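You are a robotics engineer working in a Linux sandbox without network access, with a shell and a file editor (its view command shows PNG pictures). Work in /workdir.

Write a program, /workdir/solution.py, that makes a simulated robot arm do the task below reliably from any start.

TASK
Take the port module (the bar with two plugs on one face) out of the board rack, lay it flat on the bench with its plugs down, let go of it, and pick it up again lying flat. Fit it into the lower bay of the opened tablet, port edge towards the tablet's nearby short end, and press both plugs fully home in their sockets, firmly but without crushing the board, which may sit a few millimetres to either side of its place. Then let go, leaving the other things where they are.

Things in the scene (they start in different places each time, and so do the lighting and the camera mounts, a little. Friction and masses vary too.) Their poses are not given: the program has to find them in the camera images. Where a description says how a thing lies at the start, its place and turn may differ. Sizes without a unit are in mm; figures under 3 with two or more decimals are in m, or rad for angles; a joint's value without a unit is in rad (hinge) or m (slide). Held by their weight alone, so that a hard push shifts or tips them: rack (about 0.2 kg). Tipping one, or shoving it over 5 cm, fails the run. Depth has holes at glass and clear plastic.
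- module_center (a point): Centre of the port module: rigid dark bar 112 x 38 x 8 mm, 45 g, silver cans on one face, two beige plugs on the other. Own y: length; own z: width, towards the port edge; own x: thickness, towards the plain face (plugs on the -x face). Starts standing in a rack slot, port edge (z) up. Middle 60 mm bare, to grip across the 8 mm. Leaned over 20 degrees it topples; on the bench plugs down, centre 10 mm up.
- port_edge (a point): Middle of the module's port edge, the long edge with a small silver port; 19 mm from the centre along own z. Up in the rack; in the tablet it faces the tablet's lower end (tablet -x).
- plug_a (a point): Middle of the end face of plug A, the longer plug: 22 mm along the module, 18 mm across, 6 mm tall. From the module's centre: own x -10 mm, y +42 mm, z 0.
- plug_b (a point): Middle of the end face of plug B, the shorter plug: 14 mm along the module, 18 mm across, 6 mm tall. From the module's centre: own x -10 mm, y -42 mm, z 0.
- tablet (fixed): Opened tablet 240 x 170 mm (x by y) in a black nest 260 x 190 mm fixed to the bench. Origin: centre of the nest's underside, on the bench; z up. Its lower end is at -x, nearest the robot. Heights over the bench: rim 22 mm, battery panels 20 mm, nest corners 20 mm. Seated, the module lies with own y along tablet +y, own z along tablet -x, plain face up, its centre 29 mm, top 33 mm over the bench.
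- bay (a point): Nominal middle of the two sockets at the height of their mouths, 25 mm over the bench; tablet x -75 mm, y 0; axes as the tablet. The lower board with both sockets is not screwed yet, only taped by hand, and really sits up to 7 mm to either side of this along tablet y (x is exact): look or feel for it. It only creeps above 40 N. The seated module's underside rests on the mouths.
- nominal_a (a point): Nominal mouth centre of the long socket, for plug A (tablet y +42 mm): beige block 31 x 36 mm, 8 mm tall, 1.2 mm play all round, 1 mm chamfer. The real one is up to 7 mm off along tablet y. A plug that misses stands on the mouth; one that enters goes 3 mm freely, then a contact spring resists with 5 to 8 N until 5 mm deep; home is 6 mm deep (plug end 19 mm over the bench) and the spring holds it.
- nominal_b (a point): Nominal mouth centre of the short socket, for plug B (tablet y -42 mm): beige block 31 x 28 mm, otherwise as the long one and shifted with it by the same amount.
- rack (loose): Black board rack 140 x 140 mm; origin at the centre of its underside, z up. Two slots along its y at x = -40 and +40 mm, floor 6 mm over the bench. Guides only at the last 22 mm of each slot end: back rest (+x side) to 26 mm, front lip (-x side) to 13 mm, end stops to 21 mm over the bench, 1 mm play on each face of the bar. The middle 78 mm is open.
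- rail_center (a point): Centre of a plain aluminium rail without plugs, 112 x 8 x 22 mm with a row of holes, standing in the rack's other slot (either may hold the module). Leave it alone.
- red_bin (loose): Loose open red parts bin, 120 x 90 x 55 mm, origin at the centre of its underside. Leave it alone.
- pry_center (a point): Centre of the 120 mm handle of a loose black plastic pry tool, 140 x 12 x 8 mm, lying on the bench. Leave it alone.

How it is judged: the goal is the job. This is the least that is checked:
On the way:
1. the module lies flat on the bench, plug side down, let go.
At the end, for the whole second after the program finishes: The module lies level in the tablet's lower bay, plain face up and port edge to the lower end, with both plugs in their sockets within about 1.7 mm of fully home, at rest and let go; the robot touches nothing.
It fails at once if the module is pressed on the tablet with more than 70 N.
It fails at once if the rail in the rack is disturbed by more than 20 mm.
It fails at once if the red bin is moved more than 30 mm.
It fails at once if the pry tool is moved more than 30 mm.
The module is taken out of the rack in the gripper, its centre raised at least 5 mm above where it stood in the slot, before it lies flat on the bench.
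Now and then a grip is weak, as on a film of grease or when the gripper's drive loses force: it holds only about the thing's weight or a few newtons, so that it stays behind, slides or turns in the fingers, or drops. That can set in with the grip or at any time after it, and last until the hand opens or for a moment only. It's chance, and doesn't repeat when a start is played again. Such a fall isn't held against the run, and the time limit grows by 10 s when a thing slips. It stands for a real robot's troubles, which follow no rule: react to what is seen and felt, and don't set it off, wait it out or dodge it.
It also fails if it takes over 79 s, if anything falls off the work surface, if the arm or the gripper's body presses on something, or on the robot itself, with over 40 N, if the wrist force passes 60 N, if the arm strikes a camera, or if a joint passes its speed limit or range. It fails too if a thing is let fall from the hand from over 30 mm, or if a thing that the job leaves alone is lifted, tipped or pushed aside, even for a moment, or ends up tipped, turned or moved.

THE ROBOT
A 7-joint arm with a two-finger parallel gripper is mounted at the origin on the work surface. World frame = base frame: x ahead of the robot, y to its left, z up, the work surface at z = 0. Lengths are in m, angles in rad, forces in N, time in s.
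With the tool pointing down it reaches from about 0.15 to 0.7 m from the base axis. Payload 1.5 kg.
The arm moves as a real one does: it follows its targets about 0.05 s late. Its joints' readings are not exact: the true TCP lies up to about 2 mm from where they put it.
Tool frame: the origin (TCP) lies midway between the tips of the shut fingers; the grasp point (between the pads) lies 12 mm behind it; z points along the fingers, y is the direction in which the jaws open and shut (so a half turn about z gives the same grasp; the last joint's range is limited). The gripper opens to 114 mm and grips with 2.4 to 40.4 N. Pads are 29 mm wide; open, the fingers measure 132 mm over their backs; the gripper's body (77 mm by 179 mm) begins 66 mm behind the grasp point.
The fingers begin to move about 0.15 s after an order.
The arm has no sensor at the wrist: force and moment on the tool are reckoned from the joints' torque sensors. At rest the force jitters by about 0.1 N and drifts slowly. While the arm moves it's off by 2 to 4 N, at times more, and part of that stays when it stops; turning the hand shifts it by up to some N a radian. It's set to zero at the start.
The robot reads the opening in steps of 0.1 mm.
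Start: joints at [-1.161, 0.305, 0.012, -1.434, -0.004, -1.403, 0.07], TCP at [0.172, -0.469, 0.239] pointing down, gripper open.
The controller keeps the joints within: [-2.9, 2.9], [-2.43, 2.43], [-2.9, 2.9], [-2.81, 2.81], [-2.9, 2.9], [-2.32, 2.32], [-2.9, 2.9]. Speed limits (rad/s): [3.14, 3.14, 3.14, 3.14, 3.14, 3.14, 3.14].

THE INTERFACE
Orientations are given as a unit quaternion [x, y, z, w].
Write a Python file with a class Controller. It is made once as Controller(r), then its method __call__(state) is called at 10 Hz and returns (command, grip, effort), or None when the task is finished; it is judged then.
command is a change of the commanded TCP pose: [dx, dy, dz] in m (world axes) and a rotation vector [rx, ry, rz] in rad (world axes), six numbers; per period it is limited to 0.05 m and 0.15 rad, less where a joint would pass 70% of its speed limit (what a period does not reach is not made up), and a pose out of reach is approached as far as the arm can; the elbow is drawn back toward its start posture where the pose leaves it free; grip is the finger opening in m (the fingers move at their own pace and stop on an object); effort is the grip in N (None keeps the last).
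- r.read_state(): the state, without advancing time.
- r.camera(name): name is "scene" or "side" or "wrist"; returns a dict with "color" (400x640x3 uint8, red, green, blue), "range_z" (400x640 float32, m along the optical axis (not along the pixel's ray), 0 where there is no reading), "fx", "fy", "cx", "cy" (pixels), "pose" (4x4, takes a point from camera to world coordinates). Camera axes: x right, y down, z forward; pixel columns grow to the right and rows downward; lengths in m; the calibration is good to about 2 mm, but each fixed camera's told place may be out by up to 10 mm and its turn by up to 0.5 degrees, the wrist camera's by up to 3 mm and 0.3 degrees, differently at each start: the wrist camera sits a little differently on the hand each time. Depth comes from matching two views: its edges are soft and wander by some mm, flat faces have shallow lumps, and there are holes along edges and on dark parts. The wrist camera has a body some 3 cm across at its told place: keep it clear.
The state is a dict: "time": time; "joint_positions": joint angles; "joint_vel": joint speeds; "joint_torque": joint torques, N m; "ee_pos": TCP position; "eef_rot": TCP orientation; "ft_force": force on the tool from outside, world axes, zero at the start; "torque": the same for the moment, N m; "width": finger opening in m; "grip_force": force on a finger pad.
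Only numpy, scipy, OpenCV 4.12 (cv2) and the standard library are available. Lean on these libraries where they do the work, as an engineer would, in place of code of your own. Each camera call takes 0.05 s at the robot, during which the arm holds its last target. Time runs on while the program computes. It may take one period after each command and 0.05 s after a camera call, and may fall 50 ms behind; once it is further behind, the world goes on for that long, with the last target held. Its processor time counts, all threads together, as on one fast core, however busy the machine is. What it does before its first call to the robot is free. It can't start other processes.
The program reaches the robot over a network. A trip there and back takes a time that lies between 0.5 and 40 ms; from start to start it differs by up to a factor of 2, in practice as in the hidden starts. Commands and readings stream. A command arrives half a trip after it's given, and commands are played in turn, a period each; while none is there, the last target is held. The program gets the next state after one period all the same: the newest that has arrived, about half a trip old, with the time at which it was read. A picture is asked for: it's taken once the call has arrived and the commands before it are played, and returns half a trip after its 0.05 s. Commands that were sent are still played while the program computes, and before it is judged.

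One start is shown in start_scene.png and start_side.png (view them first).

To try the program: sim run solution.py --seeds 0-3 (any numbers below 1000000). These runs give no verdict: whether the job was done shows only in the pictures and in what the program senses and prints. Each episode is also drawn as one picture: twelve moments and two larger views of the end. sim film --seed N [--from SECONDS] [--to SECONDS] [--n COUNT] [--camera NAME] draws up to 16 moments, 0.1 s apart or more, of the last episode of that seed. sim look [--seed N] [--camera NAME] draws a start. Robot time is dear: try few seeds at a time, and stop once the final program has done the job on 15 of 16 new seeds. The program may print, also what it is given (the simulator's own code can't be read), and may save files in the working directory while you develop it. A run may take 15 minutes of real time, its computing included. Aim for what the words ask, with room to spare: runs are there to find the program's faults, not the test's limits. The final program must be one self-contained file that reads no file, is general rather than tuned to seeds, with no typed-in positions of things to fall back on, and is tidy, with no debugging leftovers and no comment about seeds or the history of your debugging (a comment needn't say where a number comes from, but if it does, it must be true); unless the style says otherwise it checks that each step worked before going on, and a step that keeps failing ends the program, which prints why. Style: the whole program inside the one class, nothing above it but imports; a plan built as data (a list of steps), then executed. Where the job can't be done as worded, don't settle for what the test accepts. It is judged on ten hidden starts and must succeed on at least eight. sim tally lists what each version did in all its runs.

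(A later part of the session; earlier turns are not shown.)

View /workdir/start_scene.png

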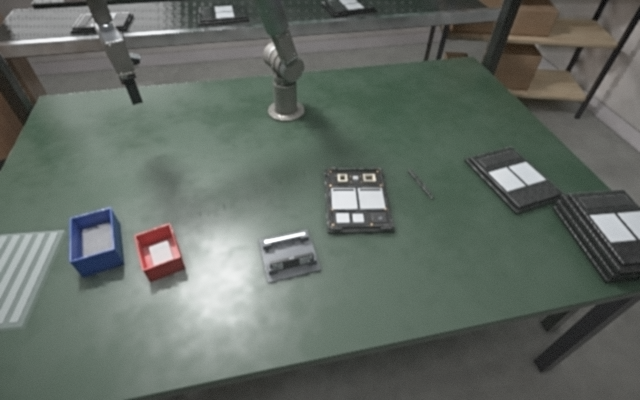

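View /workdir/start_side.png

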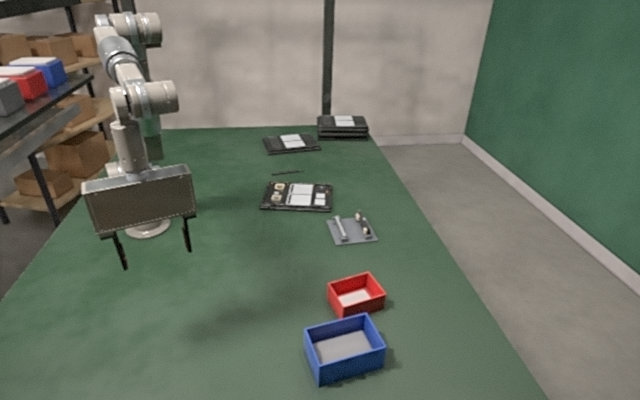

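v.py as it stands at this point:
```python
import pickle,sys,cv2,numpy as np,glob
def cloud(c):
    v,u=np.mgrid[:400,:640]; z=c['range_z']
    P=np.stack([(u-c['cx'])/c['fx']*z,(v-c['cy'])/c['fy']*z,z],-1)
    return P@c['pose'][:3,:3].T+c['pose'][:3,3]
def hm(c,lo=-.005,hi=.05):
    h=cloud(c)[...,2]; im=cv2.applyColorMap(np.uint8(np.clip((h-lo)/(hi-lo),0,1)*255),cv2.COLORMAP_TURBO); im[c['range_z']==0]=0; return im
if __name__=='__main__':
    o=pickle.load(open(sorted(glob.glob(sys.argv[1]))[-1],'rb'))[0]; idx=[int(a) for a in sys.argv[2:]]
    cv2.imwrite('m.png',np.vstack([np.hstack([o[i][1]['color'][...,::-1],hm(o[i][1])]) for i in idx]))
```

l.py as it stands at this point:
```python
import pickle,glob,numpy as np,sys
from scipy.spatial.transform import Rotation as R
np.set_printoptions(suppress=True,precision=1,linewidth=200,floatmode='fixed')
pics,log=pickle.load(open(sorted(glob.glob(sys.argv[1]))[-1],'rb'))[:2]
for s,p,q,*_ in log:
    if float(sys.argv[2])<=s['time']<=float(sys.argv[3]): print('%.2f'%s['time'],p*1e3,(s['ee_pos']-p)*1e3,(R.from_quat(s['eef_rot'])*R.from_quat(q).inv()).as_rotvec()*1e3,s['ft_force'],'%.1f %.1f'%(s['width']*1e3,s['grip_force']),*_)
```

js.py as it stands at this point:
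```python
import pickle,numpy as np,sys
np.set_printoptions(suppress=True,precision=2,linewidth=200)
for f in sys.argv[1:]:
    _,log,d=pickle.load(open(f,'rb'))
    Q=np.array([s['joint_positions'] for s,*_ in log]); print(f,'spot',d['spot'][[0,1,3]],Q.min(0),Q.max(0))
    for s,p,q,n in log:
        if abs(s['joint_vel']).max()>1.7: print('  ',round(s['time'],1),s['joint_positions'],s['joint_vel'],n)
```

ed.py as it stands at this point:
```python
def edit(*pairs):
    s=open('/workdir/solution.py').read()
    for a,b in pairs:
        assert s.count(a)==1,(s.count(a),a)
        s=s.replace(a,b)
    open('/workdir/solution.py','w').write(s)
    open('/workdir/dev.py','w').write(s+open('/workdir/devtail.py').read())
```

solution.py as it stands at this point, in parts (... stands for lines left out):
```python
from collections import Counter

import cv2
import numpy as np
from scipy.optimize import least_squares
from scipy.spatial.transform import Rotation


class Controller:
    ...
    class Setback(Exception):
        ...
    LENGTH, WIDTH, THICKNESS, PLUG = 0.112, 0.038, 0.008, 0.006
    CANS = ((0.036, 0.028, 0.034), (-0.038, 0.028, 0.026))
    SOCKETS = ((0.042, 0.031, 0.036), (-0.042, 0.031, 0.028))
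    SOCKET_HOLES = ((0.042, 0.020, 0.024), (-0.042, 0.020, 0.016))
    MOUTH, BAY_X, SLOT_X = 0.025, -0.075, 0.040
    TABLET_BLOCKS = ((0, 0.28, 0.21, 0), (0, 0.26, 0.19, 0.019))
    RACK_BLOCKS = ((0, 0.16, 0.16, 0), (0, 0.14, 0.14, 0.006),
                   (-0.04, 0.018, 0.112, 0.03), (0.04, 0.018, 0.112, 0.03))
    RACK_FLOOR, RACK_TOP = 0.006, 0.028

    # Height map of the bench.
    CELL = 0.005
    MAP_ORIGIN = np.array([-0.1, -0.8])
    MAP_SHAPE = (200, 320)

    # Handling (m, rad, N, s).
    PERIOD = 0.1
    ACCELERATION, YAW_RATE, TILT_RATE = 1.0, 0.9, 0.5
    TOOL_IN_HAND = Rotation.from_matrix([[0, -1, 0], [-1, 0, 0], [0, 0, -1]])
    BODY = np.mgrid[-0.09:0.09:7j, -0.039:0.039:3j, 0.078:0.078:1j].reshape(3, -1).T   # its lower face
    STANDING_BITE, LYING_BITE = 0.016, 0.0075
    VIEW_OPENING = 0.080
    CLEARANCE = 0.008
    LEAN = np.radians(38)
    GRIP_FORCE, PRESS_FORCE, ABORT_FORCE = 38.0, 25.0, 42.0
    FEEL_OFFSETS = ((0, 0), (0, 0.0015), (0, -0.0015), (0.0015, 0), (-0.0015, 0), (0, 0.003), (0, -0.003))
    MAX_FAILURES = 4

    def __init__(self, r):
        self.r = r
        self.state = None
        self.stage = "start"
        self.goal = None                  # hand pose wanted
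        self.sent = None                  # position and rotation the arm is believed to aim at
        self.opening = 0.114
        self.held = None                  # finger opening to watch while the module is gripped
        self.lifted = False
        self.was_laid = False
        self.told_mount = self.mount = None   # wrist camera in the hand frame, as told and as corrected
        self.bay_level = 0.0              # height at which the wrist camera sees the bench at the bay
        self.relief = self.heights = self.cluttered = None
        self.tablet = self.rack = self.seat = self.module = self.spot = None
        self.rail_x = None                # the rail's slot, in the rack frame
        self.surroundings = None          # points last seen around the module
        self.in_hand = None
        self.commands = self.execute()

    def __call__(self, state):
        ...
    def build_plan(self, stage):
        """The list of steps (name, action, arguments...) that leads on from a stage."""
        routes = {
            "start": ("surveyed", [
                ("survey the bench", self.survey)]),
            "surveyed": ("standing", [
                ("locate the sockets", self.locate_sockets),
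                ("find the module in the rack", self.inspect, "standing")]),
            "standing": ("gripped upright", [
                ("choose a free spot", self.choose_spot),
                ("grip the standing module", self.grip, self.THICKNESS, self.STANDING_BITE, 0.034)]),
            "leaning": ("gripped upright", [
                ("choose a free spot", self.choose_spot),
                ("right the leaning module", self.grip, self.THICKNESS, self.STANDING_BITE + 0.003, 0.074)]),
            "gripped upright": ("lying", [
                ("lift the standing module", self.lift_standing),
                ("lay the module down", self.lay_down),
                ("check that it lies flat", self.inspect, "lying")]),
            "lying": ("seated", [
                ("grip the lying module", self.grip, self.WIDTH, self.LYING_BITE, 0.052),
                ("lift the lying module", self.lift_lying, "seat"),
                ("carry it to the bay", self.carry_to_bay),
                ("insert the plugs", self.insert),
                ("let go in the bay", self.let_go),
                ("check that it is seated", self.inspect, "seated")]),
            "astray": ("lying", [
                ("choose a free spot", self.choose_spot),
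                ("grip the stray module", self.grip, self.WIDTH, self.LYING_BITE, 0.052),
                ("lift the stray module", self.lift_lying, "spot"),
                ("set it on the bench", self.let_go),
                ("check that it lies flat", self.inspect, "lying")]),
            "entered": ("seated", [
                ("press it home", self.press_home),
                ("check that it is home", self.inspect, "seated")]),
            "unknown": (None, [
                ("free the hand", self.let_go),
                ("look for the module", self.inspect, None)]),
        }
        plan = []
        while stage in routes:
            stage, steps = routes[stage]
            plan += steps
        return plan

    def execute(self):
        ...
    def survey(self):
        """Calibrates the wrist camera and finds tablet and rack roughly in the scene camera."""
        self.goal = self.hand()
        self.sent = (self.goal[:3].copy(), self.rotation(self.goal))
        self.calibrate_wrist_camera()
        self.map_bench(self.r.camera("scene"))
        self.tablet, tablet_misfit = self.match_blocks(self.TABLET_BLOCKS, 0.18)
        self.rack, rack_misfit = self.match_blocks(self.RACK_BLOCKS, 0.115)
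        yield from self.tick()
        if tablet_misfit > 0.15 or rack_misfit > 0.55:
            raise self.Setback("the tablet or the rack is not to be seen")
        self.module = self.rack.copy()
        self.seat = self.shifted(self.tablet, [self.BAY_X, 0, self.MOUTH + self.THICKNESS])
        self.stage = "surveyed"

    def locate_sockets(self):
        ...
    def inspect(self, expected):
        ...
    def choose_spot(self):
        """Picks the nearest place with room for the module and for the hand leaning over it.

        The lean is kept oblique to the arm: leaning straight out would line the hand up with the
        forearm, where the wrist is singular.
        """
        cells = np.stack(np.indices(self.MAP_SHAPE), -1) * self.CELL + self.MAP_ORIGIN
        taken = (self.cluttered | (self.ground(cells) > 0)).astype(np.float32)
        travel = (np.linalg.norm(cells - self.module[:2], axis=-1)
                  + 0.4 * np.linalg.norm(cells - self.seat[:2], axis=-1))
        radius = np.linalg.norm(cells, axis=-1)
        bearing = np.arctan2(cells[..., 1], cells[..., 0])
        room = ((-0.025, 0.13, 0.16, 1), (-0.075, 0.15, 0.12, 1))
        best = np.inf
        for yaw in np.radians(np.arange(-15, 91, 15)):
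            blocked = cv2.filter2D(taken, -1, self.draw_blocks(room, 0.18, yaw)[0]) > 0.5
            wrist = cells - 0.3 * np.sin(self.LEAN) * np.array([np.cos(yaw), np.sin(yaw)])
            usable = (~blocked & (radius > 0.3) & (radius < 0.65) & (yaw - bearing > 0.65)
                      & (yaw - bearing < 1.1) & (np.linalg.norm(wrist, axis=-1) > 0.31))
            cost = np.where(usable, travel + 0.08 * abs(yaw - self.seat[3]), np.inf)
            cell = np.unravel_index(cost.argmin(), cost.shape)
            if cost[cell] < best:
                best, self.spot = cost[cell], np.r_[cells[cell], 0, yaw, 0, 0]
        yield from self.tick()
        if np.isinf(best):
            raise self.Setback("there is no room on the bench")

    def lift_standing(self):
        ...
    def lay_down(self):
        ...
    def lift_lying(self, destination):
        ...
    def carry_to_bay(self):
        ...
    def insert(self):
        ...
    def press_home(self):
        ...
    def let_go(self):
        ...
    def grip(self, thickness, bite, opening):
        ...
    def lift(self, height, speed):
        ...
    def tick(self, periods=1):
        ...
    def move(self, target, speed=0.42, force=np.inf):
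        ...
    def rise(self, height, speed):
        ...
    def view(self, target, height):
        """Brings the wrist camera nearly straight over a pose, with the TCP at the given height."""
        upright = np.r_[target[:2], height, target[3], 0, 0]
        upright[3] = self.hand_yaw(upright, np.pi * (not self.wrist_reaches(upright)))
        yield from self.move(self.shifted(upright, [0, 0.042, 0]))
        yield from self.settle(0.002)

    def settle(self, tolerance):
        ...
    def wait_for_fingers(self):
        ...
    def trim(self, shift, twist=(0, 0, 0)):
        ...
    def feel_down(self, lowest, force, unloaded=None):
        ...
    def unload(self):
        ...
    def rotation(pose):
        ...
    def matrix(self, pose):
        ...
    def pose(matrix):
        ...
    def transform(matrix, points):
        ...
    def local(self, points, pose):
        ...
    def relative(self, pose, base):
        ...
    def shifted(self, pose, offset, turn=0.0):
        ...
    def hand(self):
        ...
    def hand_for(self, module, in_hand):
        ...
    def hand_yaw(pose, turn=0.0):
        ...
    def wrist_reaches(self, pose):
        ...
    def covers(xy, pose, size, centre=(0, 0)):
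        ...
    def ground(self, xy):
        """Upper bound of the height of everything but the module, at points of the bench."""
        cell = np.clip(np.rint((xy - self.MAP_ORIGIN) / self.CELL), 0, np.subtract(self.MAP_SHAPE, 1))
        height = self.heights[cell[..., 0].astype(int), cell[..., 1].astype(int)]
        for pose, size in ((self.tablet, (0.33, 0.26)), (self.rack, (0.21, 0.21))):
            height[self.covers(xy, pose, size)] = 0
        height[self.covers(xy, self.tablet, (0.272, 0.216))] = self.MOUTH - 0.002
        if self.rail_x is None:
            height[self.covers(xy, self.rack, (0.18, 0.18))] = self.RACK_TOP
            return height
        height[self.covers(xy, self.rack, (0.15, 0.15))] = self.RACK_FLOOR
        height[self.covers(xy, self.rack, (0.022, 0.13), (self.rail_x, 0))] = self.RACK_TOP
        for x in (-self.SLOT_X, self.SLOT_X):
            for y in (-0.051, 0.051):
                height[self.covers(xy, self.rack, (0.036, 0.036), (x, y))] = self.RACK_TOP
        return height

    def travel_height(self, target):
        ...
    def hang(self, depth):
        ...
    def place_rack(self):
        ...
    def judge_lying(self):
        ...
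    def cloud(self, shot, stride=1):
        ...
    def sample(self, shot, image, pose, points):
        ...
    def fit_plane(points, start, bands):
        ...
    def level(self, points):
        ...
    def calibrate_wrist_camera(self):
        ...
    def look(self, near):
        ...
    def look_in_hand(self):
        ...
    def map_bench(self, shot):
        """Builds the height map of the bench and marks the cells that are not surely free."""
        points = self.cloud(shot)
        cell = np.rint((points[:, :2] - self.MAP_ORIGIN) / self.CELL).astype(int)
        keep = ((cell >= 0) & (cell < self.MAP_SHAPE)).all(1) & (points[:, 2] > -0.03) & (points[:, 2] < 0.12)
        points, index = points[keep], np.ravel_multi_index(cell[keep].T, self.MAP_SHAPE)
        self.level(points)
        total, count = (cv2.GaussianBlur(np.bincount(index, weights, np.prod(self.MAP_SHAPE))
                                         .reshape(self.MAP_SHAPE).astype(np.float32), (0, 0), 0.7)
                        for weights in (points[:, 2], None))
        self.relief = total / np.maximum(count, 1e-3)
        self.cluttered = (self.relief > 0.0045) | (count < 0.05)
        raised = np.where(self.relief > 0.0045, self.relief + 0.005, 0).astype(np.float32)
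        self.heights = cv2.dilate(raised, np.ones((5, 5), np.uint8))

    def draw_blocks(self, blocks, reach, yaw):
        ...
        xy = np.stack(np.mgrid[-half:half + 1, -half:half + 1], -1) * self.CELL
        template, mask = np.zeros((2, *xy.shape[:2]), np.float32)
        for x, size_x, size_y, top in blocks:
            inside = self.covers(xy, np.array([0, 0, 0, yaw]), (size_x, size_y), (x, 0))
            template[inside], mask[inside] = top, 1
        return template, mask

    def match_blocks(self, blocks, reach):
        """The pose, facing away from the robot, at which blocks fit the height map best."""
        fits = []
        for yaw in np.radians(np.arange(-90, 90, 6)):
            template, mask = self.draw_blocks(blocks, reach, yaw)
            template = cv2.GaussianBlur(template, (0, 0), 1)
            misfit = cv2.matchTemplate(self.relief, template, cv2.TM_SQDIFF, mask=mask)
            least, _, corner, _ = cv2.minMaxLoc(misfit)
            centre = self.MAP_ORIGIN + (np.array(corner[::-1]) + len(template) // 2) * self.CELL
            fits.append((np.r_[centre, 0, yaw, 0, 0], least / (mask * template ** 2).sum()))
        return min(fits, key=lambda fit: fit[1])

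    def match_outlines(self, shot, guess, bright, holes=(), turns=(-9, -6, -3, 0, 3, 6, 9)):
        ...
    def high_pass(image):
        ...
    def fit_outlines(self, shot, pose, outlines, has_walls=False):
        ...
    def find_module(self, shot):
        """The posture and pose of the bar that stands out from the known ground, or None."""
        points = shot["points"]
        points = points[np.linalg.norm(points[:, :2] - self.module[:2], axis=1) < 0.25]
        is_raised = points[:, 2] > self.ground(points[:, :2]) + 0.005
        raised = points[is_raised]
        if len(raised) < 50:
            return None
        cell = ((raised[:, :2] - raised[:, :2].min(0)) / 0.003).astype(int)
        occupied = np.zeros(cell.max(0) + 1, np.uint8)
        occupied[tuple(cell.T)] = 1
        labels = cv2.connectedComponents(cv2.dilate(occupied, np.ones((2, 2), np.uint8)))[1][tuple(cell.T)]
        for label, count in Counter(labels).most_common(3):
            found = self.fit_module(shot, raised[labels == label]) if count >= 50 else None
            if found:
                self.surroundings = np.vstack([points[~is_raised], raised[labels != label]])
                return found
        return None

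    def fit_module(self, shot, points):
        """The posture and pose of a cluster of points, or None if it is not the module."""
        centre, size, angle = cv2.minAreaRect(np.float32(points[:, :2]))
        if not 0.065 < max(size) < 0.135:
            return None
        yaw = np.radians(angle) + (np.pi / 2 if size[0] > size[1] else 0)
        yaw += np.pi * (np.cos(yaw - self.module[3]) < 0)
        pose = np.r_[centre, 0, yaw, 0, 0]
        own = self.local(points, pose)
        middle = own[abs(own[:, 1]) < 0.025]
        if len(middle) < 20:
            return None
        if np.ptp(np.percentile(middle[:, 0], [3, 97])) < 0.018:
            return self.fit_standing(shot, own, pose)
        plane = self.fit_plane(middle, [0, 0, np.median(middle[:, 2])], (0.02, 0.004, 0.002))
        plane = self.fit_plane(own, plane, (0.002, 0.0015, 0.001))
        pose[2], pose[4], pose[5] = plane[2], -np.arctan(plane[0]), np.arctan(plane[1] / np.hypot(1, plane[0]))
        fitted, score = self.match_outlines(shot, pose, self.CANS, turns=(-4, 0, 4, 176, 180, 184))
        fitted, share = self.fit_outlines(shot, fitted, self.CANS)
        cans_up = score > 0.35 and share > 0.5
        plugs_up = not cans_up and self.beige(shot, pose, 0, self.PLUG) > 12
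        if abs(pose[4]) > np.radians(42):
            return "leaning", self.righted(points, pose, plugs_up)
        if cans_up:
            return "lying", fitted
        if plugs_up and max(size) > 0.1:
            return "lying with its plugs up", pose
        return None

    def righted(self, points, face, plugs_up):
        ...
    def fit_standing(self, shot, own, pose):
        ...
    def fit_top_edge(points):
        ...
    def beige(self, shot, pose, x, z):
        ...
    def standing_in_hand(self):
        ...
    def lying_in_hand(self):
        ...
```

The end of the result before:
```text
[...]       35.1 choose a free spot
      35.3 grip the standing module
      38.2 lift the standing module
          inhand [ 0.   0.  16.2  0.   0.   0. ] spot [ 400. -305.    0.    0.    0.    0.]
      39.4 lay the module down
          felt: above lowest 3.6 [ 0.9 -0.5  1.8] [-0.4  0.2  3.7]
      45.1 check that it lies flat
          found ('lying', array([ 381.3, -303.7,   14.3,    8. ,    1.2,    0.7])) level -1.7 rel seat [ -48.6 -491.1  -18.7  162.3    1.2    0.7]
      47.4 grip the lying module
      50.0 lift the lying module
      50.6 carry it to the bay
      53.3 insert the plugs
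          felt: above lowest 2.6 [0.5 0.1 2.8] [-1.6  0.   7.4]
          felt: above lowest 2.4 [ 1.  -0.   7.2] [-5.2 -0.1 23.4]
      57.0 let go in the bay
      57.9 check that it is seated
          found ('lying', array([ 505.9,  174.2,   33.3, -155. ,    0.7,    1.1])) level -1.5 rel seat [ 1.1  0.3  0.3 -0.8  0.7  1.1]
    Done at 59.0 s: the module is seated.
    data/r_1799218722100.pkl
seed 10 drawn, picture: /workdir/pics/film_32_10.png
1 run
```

```bash
cd /workdir; python3 v.py data/r_1799218722100.pkl 7 8; python3 l.py data/r_1799218722100.pkl 13.6 15.6
cat dev.py > injA.py; cat >> injA.py <<'X'

class Controller(Controller):
    def __call__(self,st):
        c=super().__call__(st)
        if c is not None and self.name=="insert the plugs" and not getattr(self,'once',0): c=(c[0],c[1],2.4)
        if self.name.startswith('let go'): self.once=1
        return c
X
cat dev.py > injB.py; cat >> injB.py <<'X'

class Controller(Controller):
    def locate_sockets(self):
        yield from super().locate_sockets()
        self.seat=self.shifted(self.seat,[0,0.003,0])
X
sim run injA.py --seeds 14-14 | sed -n '1,2p;/insert the/,$p'; sim run injB.py --seeds 15-15 | sed -n '1,2p;/insert the/,$p'
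```

View /workdir/m.png

```text
13.62 [ 492.4 -302.2   58.1] [ 3.2 -0.7  1.3] [ 3.6 16.0 -8.4] [-0.5  1.3 -1.8] 7.9 38.0 lay the module down
13.72 [ 489.2 -302.3   58.1] [ 7.6 -1.5  2.3] [  3.2  23.9 -11.7] [-0.5  1.2 -0.1] 7.9 38.0 lay the module down
13.82 [ 485.0 -302.4   58.1] [ 9.6 -0.3  2.0] [  6.9  35.4 -15.1] [ 0.8 -0.0 -0.3] 7.9 38.0 lay the module down
13.92 [ 480.0 -302.5   58.1] [8.7 0.3 1.7] [ 11.7  52.0 -19.1] [-0.3  0.2  0.3] 8.0 8.8 lay the module down
14.02 [ 474.1 -302.7   58.1] [10.1  0.1  1.8] [ 12.5  60.1 -22.4] [ 0.9  1.1 -1.1] 8.0 7.3 lay the module down
14.12 [ 467.7 -302.8   58.1] [11.2  0.1  1.9] [ 13.5  67.6 -25.0] [ 0.7 -1.0 -1.0] 8.0 7.3 lay the module down
14.22 [ 460.8 -303.0   58.1] [12.0  0.2  2.0] [ 13.9  73.6 -26.9] [-0.5 -1.3 -1.1] 8.0 7.3 lay the module down
14.32 [ 453.5 -303.2   58.1] [12.6  0.3  2.0] [ 13.8  78.1 -28.1] [-0.4  2.7 -1.6] 8.0 7.3 lay the module down
14.42 [ 446.0 -303.4   58.1] [13.0  0.4  2.0] [ 13.3  81.2 -28.7] [-0.7  0.2 -1.5] 8.0 7.3 lay the module down
14.52 [ 438.5 -303.7   58.1] [13.2  0.6  2.1] [ 12.6  82.7 -28.7] [ 0.7  0.3 -0.4] 8.0 7.3 lay the module down
14.62 [ 431.0 -303.9   58.1] [13.2  0.7  2.1] [ 11.6  82.6 -28.0] [ 0.2  0.9 -2.0] 8.0 7.3 lay the module down
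14.72 [ 423.8 -304.1   58.1] [13.0  0.8  2.1] [ 10.3  80.9 -26.8] [ 0.3  0.4 -0.8] 8.0 7.3 lay the module down
14.82 [ 416.8 -304.2   58.1] [12.3  0.5  2.0] [  6.5  79.2 -22.4] [ 0.8  1.0 -0.8] 8.0 7.3 lay the module down
14.92 [ 410.4 -304.4   58.1] [10.7 -0.5  1.9] [  2.9  75.8 -20.1] [-0.3  1.6 -1.2] 8.7 0.0 lay the module down
15.02 [ 404.6 -304.6   58.1] [ 8.4 -2.4  2.0] [  0.8  69.8 -22.9] [ 1.1  0.3 -1.4] 9.7 0.0 lay the module down
15.12 [ 399.5 -304.7   58.1] [ 6.0 -4.4  1.9] [ -1.9  62.3 -23.7] [ 0.8 -0.7 -1.9] 9.8 0.0 lay the module down
15.22 [ 395.3 -304.8   58.1] [ 4.9 -4.2  1.8] [ -3.1  53.0 -20.0] [-0.5  1.5 -1.0] 9.9 0.0 lay the module down
15.32 [ 392.1 -304.9   58.1] [ 3.0 -4.7  1.9] [ -5.4  42.5 -17.0] [-0.0  0.4 -2.1] 9.1 0.0 lay the module down
15.42 [ 392.1 -304.9   58.1] [-0.9 -5.7  2.8] [-9.6 17.6 -9.0] [ 0.2  0.6 -2.4] 1.8 0.0 free the hand
15.52 [ 392.1 -304.9   58.1] [-3.6 -8.2  3.3] [-17.2   4.7  -7.5] [-1.3 -0.9 -0.9] 0.4 0.0 free the hand
seed 14: ran (39.5 s, 0.25 s of it while the program computed)
  peaks (forces smoothed over 0.04 s; joint_speed as a share of its limit): {'wrist_N': 28.21, 'joint_speed': 0.47}
      26.2 insert the plugs
          fit [-0.2 -0.2  8.1 -0.1  0.   0.6] 1.0 score 0.86
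          WEAK 26.4 2.3987238854169846
          felt: above lowest -0.1 [1.  0.3 1.7] [0.  1.2 5.4]
          felt: above lowest -0.2 [1.  0.3 1.4] [-0.2  0.2  5.1]
      30.7 let go in the bay
      31.7 check that it is seated
          fit [444.4 204.4  35.6 157.3  -0.4  -4.2] 1.0 score 0.84
          found ('lying', array([444.4, 204.4,  35.6, 157.3,  -0.4,  -4.2])) level 1.5 rel seat [-1.2  0.   2.6  0.3 -0.4 -4.2]
    32.6 s: could not check that it is seated: the module is entered
      32.6 press it home
          felt: above lowest 4.1 [1.5 1.  7.7] [-4.8 -0.4 25.9]
      37.2 check that it is home
          fit [446.1 204.8  33.2 154.    0.5   1. ] 1.0 score 0.86
          found ('lying', array([446.1, 204.8,  33.2, 154. ,   0.5,   1. ])) level 1.5 rel seat [ 0.5  0.2  0.2 -3.1  0.5  1. ]
    Done at 38.1 s: the module is seated.
    data/r_1799218775472.pkl
seed 14 drawn, picture: /workdir/pics/film_33_14.png
1 run
seed 15: ran (63.22 s, 0.29 s of it while the program computed)
  peaks (forces smoothed over 0.04 s; joint_speed as a share of its limit): {'wrist_N': 29.32, 'joint_speed': 0.78}
      38.9 insert the plugs
          fit [-0.1 -0.6  8.4 -0.3  0.   7.5] 1.0 score 0.80
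          felt: above lowest 7.3 [1.3 0.5 3.5] [-0.7 -0.2 12.1]
          fit [-0.1 -0.6  8.5 -0.5  0.   6.4] 1.0 score 0.81
          felt: above lowest 7.4 [1.  0.3 2.8] [-2.   0.2 11.1]
          fit [-0.1 -0.6  8.5 -0.5  0.   6.5] 1.0 score 0.80
          felt: above lowest 7.2 [-0.1  0.2  2.6] [ 1.   0.2 11.3]
          fit [-0.1 -0.6  8.5 -0.9  0.   6.3] 1.0 score 0.81
          felt: above lowest 7.4 [1.5 0.5 2.8] [-0.2  0.5 10.6]
          fit [-0.1 -0.7  8.5 -0.6  0.   7.7] 0.88 score 0.83
          felt: above lowest 7.4 [-0.7 -0.2  2.8] [-2.5 -0.7 11.1]
          fit [-0.1 -0.6  8.5 -0.3  0.   7.1] 1.0 score 0.81
          felt: above lowest 7.5 [1.7 0.8 2.1] [-1.6 -1.1 10.3]
          fit [-0.1 -0.6  8.5 -0.3  0.   7.1] 1.0 score 0.81
          felt: above lowest 2.2 [0.3 0.4 2.4] [-3.  -1.7  9.9]
          felt: above lowest 2.2 [0.8 0.5 6.2] [-5.4 -1.8 28.2]
      59.9 let go in the bay
      60.8 check that it is seated
          fit [ 440.9  135.9   33.2 -196.7    0.2   -0.2] 1.0 score 0.84
          found ('lying', array([ 440.9,  135.9,   33.2, -196.7,    0.2,   -0.2])) level 2.6 rel seat [ 0.7 -2.7  0.2  5.8  0.2 -0.2]
    Done at 61.7 s: the module is seated.
    data/r_1799218841197.pkl
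seed 15 drawn, picture: /workdir/pics/film_34_15.png
1 run
```

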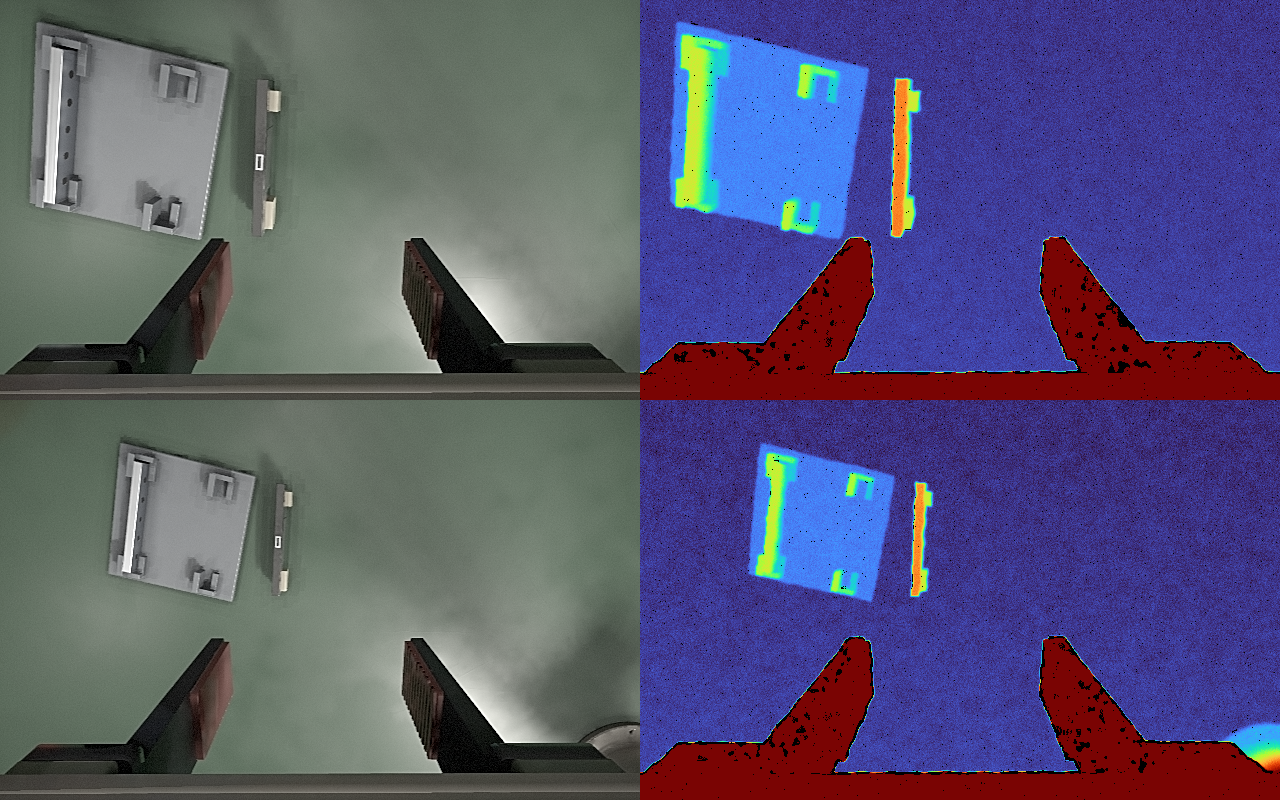

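```bash
cd /workdir; python3 js.py data/r_1799218841197.pkl; python3 - <<'E'
import pickle
log=pickle.load(open('data/r_1799218841197.pkl','rb'))[1]; p=None
for s,g,q,n in log:
    if n!=p: print(round(s['time'],1),n,g.round(3)); p=n
E
```

```text
data/r_1799218841197.pkl spot [ 0.38 -0.29  0.  ] [-1.38 -0.04 -0.13 -2.25 -1.64 -2.1  -0.56] [ 0.47  1.14  1.89 -0.16  1.26 -0.42  2.59]
   9.9 [-0.45  1.14  0.18 -0.22 -0.18 -1.78  2.23] [-0.15 -0.03  1.82  0.31 -1.64 -0.45  0.14] find the module in the rack
   10.0 [-0.48  1.13  0.4  -0.21 -0.37 -1.82  2.24] [-0.21  0.01  2.22  0.21 -2.15 -0.44  0.09] find the module in the rack
   10.1 [-0.49  1.13  0.6  -0.18 -0.56 -1.86  2.24] [-0.12  0.    1.72  0.35 -1.68 -0.38 -0.01] find the module in the rack
   14.8 [-0.53  1.12  0.86 -0.17 -0.82 -1.9   2.26] [-0.09 -0.02  1.95  0.04 -1.58 -0.53  0.32] look for the module
   14.8 [-0.55  1.12  1.08 -0.19 -1.   -1.93  2.27] [-0.36 -0.06  2.22 -0.22 -1.91 -0.19  0.37] look for the module
   14.9 [-0.59  1.11  1.29 -0.21 -1.2  -1.97  2.27] [-0.36 -0.03  2.23 -0.16 -1.96 -0.49  0.01] look for the module
   15.1 [-0.62  1.11  1.5  -0.22 -1.39 -2.01  2.27] [-0.21 -0.05  1.76 -0.06 -1.71 -0.32  0.02] look for the module
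   17.2 [-0.66  1.05  1.78 -0.28 -1.63 -2.1   2.29] [-0.82  0.06  0.57 -1.82  1.   -0.02  0.81] look for the module
   17.3 [-0.76  1.07  1.85 -0.5  -1.56 -2.1   2.39] [-1.09  0.26  0.65 -2.17  0.44 -0.18  0.42] look for the module
   17.4 [-0.87  1.1   1.89 -0.71 -1.49 -2.1   2.48] [-1.05  0.13  0.09 -2.05  1.01  0.27  0.64] look for the module
   17.5 [-0.97  1.1   1.89 -0.91 -1.38 -2.07  2.55] [-0.89 -0.01 -0.12 -1.8   1.03  0.28  0.56] look for the module
   26.8 [-0.98  0.25  0.3  -2.12  0.43 -0.43  0.61] [-0.95 -0.13  0.52 -0.35  1.01  0.21 -1.74] lay the module down
   26.9 [-1.08  0.24  0.35 -2.15  0.55 -0.42  0.43] [-0.99 -0.07  0.5  -0.29  1.27  0.07 -2.01] lay the module down
   27.0 [-1.17  0.24  0.4  -2.18  0.68 -0.42  0.25] [-0.81 -0.02  0.38 -0.23  1.18 -0.02 -1.73] lay the module down
0.0 survey the bench [ 0.174 -0.468  0.234]
0.5 locate the sockets [ 0.175 -0.465  0.234]
5.3 find the module in the rack [0.449 0.173 0.071]
11.7 free the hand [ 0.681 -0.354  0.16 ]
12.3 look for the module [ 0.681 -0.354  0.176]
19.8 choose a free spot [ 0.498 -0.226  0.085]
20.0 grip the standing module [ 0.497 -0.229  0.083]
24.2 lift the standing module [ 0.479 -0.275  0.029]
25.3 lay the module down [ 0.478 -0.275  0.058]
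31.1 check that it lies flat [ 0.343 -0.29   0.05 ]
33.4 grip the lying module [ 0.355 -0.25   0.072]
35.9 lift the lying module [ 0.356 -0.288  0.009]
36.5 carry it to the bay [ 0.356 -0.285  0.038]
38.9 insert the plugs [0.441 0.139 0.036]
59.9 let go in the bay [0.44  0.136 0.026]
60.8 check that it is seated [0.441 0.14  0.048]
```

```bash
cd /workdir; python3 v.py data/r_1799218841197.pkl 4 5 6; python3 - <<'E'
import pickle,numpy as np,cv2
from solution import *
pics,log,d=pickle.load(open('data/r_1799218841197.pkl','rb'))
class Rb:
    def camera(s,n): return s.q.pop(0)
    def read_state(s): return s.st
rb=Rb(); c=Controller(rb); rb.q=[pics[0][1],pics[1][1]]; c.state=rb.st=pics[0][2]
list(c.survey()); print(c.rack,c.match_blocks(c.RACK_BLOCKS,.115),d['rack'])
for p in pics[4:10]: print(p[3],p[2]['ee_pos'])
cv2.imwrite('m2.png',np.hstack([cv2.resize(cv2.applyColorMap(np.uint8(np.clip(c.relief/.05,0,1)*255),cv2.COLORMAP_TURBO),None,fx=2,fy=2),pics[1][1]['color'][...,::-1]]))
cv2.imwrite('m.png',np.vstack([cv2.imread('m2.png'),cv2.imread('m.png')]))
E
```

View /workdir/m.png

```text
[ 0.505      -0.285       0.         -0.31415927  0.          0.        ] (array([ 0.505     , -0.285     ,  0.        , -0.31415927,  0.        ,
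        0.        ]), np.float32(0.32062924)) [ 0.51645953 -0.28821806  0.         -0.33264834  0.          0.        ]
find the module in the rack [ 0.51944106 -0.24377152  0.14089028]
find the module in the rack [ 0.68080716 -0.35508056  0.08398682]
find the module in the rack [ 0.67989198 -0.35455452  0.1590803 ]
look for the module [ 0.68044336 -0.35412439  0.13761543]
look for the module [ 0.65627665 -0.34266026  0.24570655]
look for the module [ 0.49582843 -0.22478515  0.08382964]
```

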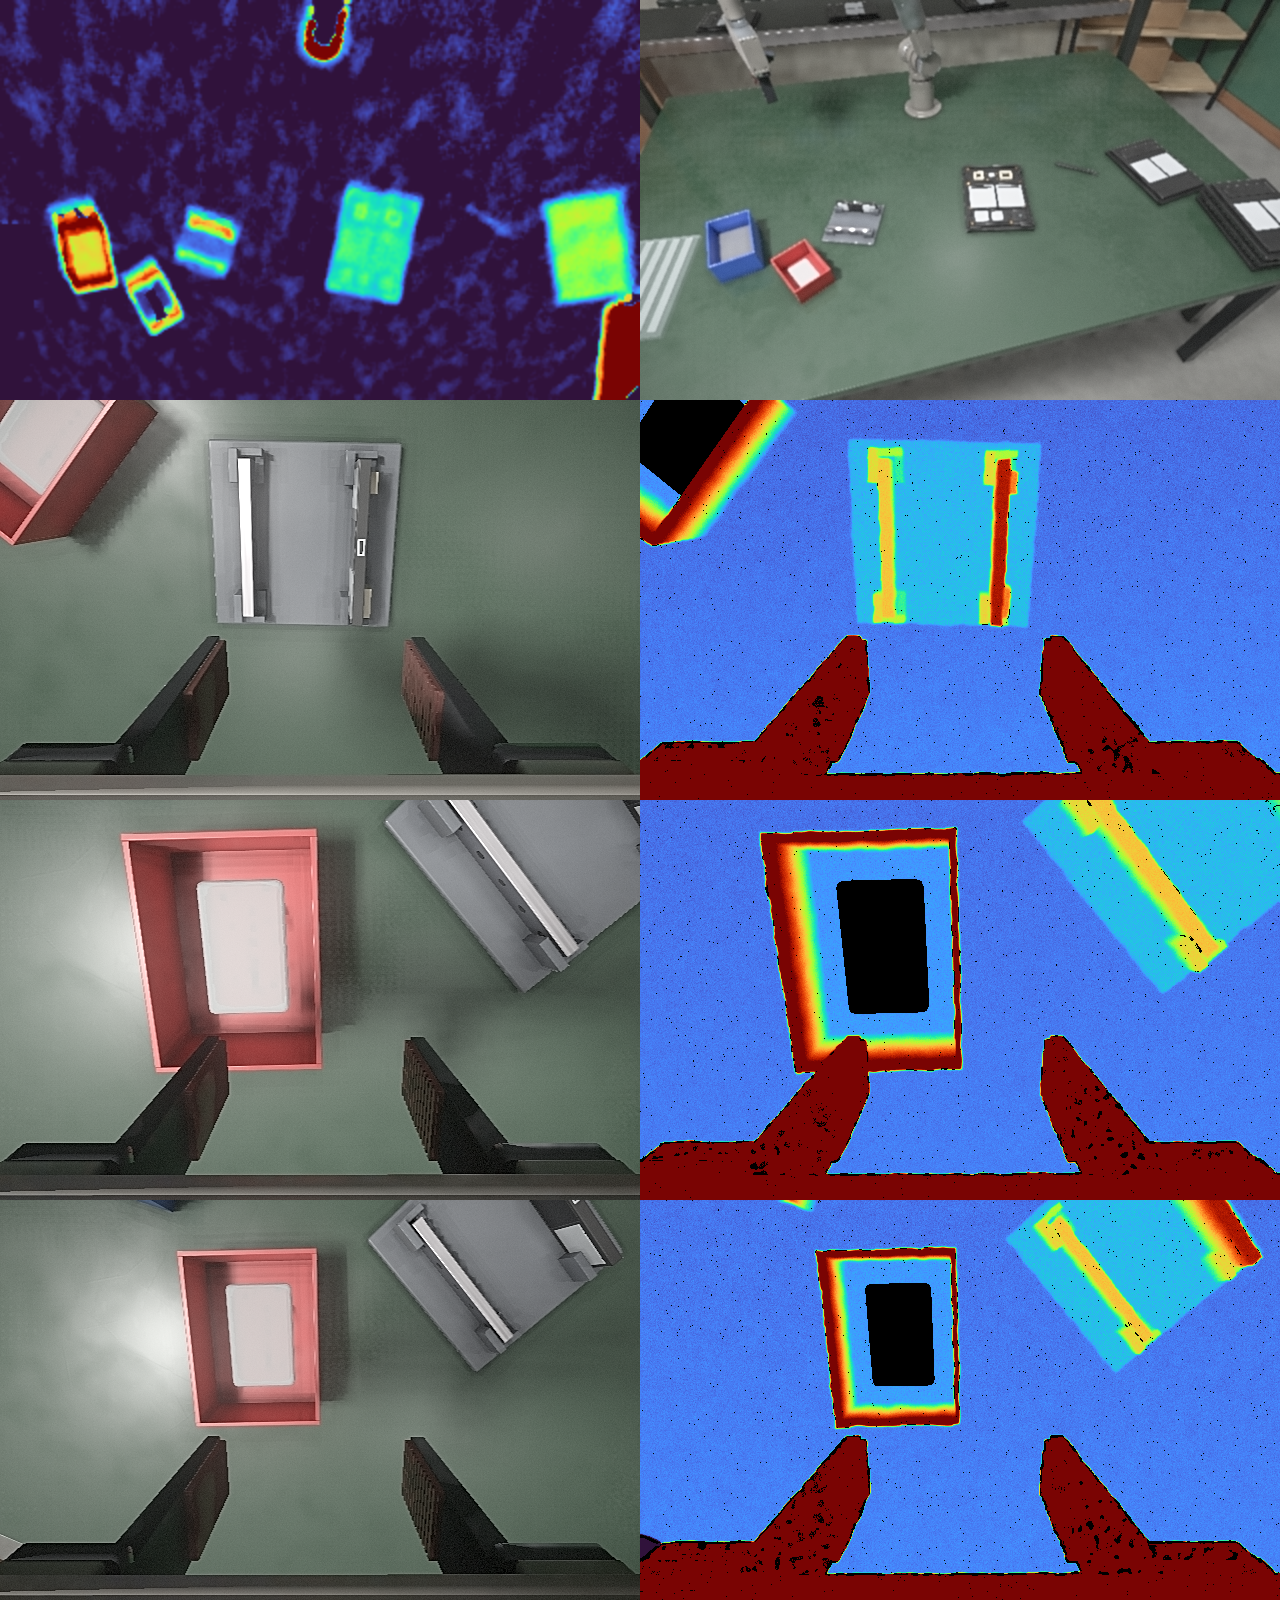

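```bash
cd /workdir; python3 - <<'E'
from ed import edit
edit(('''        self.map_bench(self.r.camera("scene"))
        self.tablet, tablet_misfit = self.match_blocks(self.TABLET_BLOCKS, 0.18)
        self.rack, rack_misfit = self.match_blocks(self.RACK_BLOCKS, 0.115)
''','''        relief, peaks, self.unseen = self.map_bench(self.r.camera("scene"))
        self.tablet, tablet_misfit = self.match_blocks(relief, self.TABLET_BLOCKS, 0.18)
        self.rack, rack_misfit = self.match_blocks(relief, self.RACK_BLOCKS, 0.115)
        self.others = self.map_others(relief, peaks)
'''),
('''        self.relief = self.heights = self.cluttered = None
''','''        self.others = self.unseen = None  # maps: height of the other things, and cells out of sight
'''),
('''        cells = np.stack(np.indices(self.MAP_SHAPE), -1) * self.CELL + self.MAP_ORIGIN
        taken = (self.cluttered | (self.ground(cells) > 0)).astype(np.float32)
''','''        cells = self.CELLS
        taken = (self.unseen | (self.ground(cells) > 0)).astype(np.float32)
'''),
('''    MAP_SHAPE = (200, 320)
''','''    MAP_SHAPE = (200, 320)
    CELLS = np.stack(np.indices(MAP_SHAPE), -1) * CELL + MAP_ORIGIN
'''),
('''        height = self.heights[cell[..., 0].astype(int), cell[..., 1].astype(int)]
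        for pose, size in ((self.tablet, (0.33, 0.26)), (self.rack, (0.21, 0.21))):
            height[self.covers(xy, pose, size)] = 0
''','''        others = self.others[cell[..., 0].astype(int), cell[..., 1].astype(int)]
        height = np.zeros_like(others)
'''),
('''            height[self.covers(xy, self.rack, (0.18, 0.18))] = self.RACK_TOP
            return height
        height[self.covers(xy, self.rack, (0.15, 0.15))] = self.RACK_FLOOR
        height[self.covers(xy, self.rack, (0.022, 0.13), (self.rail_x, 0))] = self.RACK_TOP
        for x in (-self.SLOT_X, self.SLOT_X):
            for y in (-0.051, 0.051):
                height[self.covers(xy, self.rack, (0.036, 0.036), (x, y))] = self.RACK_TOP
        return height
''','''            height[self.covers(xy, self.rack, (0.18, 0.18))] = self.RACK_TOP
        else:
            height[self.covers(xy, self.rack, (0.15, 0.15))] = self.RACK_FLOOR
            height[self.covers(xy, self.rack, (0.022, 0.13), (self.rail_x, 0))] = self.RACK_TOP
            for guide in product((-self.SLOT_X, self.SLOT_X), (-0.051, 0.051)):
                height[self.covers(xy, self.rack, (0.036, 0.036), guide)] = self.RACK_TOP
        return np.maximum(height, others)
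'''),
('from collections import Counter\n','from collections import Counter\nfrom itertools import product\n'),
('''        """Builds the height map of the bench and marks the cells that are not surely free."""''','''        """Maps of the bench: mean height, greatest height, and the cells without a reading."""'''),
('''        self.relief = total / np.maximum(count, 1e-3)
        self.cluttered = (self.relief > 0.0045) | (count < 0.05)
        raised = np.where(self.relief > 0.0045, self.relief + 0.005, 0).astype(np.float32)
        self.heights = cv2.dilate(raised, np.ones((5, 5), np.uint8))
''','''        peaks = np.zeros(self.MAP_SHAPE)
        np.maximum.at(peaks.reshape(-1), index, points[:, 2])
        return total / np.maximum(count, 1e-3), peaks, count < 0.05

    def map_others(self, relief, peaks):
        """Heights of all things but tablet and rack, widened by the scene camera's error."""
        heights = np.select([relief > 0.012, relief > 0.0045], [np.maximum(peaks, relief), relief])
        heights[self.covers(self.CELLS, self.tablet, (0.30, 0.23))] = 0
        heights[self.covers(self.CELLS, self.rack, (0.18, 0.18))] = 0
        return cv2.dilate(np.float32(heights), np.ones((7, 7), np.uint8))
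'''),
('def match_blocks(self, blocks, reach)','def match_blocks(self, relief, blocks, reach)'),
('cv2.matchTemplate(self.relief,','cv2.matchTemplate(relief,'),
('''        points = points[np.linalg.norm(points[:, :2] - self.module[:2], axis=1) < 0.25]
        is_raised = points[:, 2] > self.ground(points[:, :2]) + 0.005
''','''        points = points[np.linalg.norm(points[:, :2] - self.module[:2], axis=1) < 0.2]
        ground = self.ground(points[:, :2])
        is_raised = (points[:, 2] > ground + 0.005) & (ground < self.RACK_TOP + 0.005)
'''),
('''        for label, count in Counter(labels).most_common(3):
            found = self.fit_module(shot, raised[labels == label]) if count >= 50 else None
''','''        clusters = [labels == label for label, count in Counter(labels).items() if count >= 50]
        clusters.sort(key=lambda cluster: np.linalg.norm(raised[cluster, :2].mean(0) - self.module[:2]))
        for cluster in clusters:
            found = self.fit_module(shot, raised[cluster])
'''),
('raised[labels != label]','raised[~cluster]'),
('''        if plugs_up and max(size) > 0.1:
            return "lying with its plugs up", pose
        return None
''','''        if max(size) < 0.1:
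            return None
        return "lying with its plugs up" if plugs_up else "in an unclear posture", pose
'''),
('''            return self.fit_standing(shot, own, pose)
''','''            return self.fit_standing(shot, own, pose) if max(size) > 0.095 else None
'''),
('''        yield from self.move(self.shifted(upright, [0, 0.042, 0]))
''','''        over = self.shifted(upright, [0, 0.042, 0])
        over[:2] *= min(1, self.REACH / np.linalg.norm(over[:2]))
        yield from self.move(over)
'''),
('''    PERIOD = 0.1
''','''    PERIOD, REACH = 0.1, 0.70
'''),
('''((0, 0), (0, 0.0015), (0, -0.0015), (0.0015, 0), (-0.0015, 0), (0, 0.003), (0, -0.003))''','''((0, 0), (0, 0), (0, 0.0015), (0, -0.0015), (0.0015, 0), (-0.0015, 0))'''),
('MAX_FAILURES = 4','MAX_FAILURES = 5'),
)
E
cat > regress.py <<'E'
# replay all saved wrist pictures of inspect steps through the current perception
from solution import *
import pickle,glob
np.set_printoptions(suppress=True,precision=0,linewidth=200)
class Rb:
    def camera(s,n): return s.q.pop(0)
    def read_state(s): return s.st
for f in sorted(glob.glob('data/r_*')):
    pics,log,d=pickle.load(open(f,'rb')); rb=Rb(); c=Controller(rb); rb.q=[pics[0][1],pics[1][1]]; c.state=rb.st=pics[0][2]
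    list(c.survey()); c.seat=d['seat']; c.tablet=d['tablet']; out=[]
    for n,p,s,name in pics[4:]:
        if not name.startswith(('find','look','check')): continue
        c.state=s; c.goal=c.hand()
        if out: c.module=c.shifted(c.goal,[0,-.042,0])
        rb.q=[p]; r=c.find_module(c.look(c.module)); out.append(r and '%s %s'%(r[0][:5],r[1][:3]*1e3))
        if r and c.rail_x is None: c.module=r[1]; c.place_rack(); list(c.choose_spot()); out.append('SPOT%s h%.0f'%(c.spot[:2]*1e3,c.travel_height(c.spot)*1e3))
    print(f[-12:],out)
E
python3 regress.py
```

```text
99217994.pkl ['stand [585. -83.  44.]', 'SPOT[ 440. -180.] h36', 'stand [586. -82.  44.]', 'lying [415.  20.  14.]', 'lying [583. 184.  33.]']
99218004.pkl ['stand [ 602. -144.   44.]', 'SPOT[ 500. -120.] h36', 'stand [ 601. -144.   44.]', 'stand [ 599. -144.   44.]', 'stand [ 599. -144.   44.]', 'lying [ 498. -114.   14.]', 'lying [611.  71.  33.]']
99218129.pkl ['stand [ 653. -173.   44.]', 'SPOT[475. -75.] h36', 'stand [ 654. -174.   44.]', 'lying [599.   2.  14.]', 'lying [491. 228.  33.]']
99218131.pkl ['stand [ 513. -202.   44.]', 'SPOT[ 420. -175.] h36', 'stand [ 513. -201.   44.]', 'lying [ 398. -161.   14.]', 'lying [528. 104.  33.]']
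99218140.pkl ['stand [ 522. -180.   44.]', 'SPOT[435.  25.] h36', 'stand [ 523. -180.   44.]', 'stand [ 521. -180.   44.]', 'stand [ 522. -179.   44.]', 'lying [617. -41.  14.]', 'lying [525. 171.  33.]']
18256938.pkl ['stand [ 495. -302.   44.]', 'SPOT[ 405. -310.] h36', 'stand [ 495. -302.   44.]', 'lying [ 381. -305.   14.]', 'lying [506. 174.  33.]']
18259881.pkl ['stand [ 482. -155.   44.]', 'SPOT[ 380. -200.] h36', 'stand [ 482. -155.   44.]', 'lying [374. -73.  14.]', 'lying [392. 263.  33.]']
18260096.pkl ['stand [ 562. -190.   44.]', 'SPOT[480. -10.] h36', 'stand [ 563. -190.   44.]', 'lying [465. -24.  14.]', 'lying [522. 194.  33.]']
18265348.pkl ['stand [ 596. -308.   44.]', 'SPOT[ 440. -180.] h36', 'stand [ 597. -308.   44.]', 'lying [ 420. -189.   14.]', 'lying [ 419. -189.   14.]', 'lying [ 419. -190.   14.]', 'lying [402. 159.  33.]']
18292560.pkl ['stand [ 578. -106.   44.]', 'SPOT[470. -60.] h36', 'stand [ 578. -106.   44.]', 'lying [442. -70.  14.]', 'lying [565. 178.  33.]']
18293401.pkl ['stand [ 642. -113.   44.]', 'SPOT[535. -70.] h36', 'stand [ 642. -113.   44.]', 'lying [517. -95.  14.]', 'lying [600. 123.  33.]']
18358521.pkl ['stand [ 683. -108.   44.]', 'SPOT[490. -65.] h36', 'stand [ 684. -108.   44.]', 'leani [ 674. -102.   51.]', 'leani [ 674. -102.   51.]']
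18396993.pkl ['stand [ 653. -173.   44.]', 'SPOT[475. -75.] h36', 'stand [ 654. -174.   44.]', 'stand [ 606. -155.   44.]', 'stand [ 607. -158.   44.]', 'lying [456. -84.  14.]', 'lying [491. 228.  33.]']
18464026.pkl ['stand [ 562. -190.   44.]', 'SPOT[480. -10.] h36', 'stand [ 563. -190.   44.]', 'lying [465. -24.  14.]', 'lying [522. 191.  39.]', 'lying [522. 192.  39.]', 'lying [519. 191.  39.]', 'lying [519. 191.  39.]', 'lying [522. 194.  33.]']
18642128.pkl ['stand [ 683. -108.   44.]', 'SPOT[490. -65.] h36', 'stand [ 684. -108.   44.]', 'leani [ 675. -101.   51.]', 'leani [ 674. -102.   51.]', 'lying [479. -79.  14.]', 'lying [526. 168.  33.]']
18668599.pkl ['stand [ 575. -166.   44.]', 'SPOT[ 490. -205.] h36', 'stand [ 575. -165.   44.]', 'lying [ 509. -162.   14.]', 'lying [ 510. -163.   14.]', 'lying [445. 172.  33.]']
18722100.pkl ['stand [ 495. -303.   44.]', 'SPOT[ 405. -310.] h36', 'stand [ 495. -302.   44.]', None, 'stand [ 424. -298.   38.]', 'stand [ 424. -299.   38.]', 'stand [ 424. -298.   38.]', 'stand [ 424. -297.   38.]', 'stand [ 423. -298.   38.]', 'stand [ 423. -299.   38.]', 'lying [ 381. -304.   14.]', 'lying [506. 174.  33.]']
18775472.pkl ['stand [643. -97.  44.]', 'SPOT[540. -75.] h36', 'stand [642. -97.  44.]', 'lying [517. -79.  14.]', 'lying [444. 204.  36.]', 'lying [446. 205.  33.]']
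18841197.pkl ['stand [ 480. -273.   44.]', 'SPOT[ 385. -295.] h36', None, None, None, None, 'stand [ 479. -275.   44.]', 'lying [ 356. -288.   14.]', 'lying [441. 136.  33.]']
```

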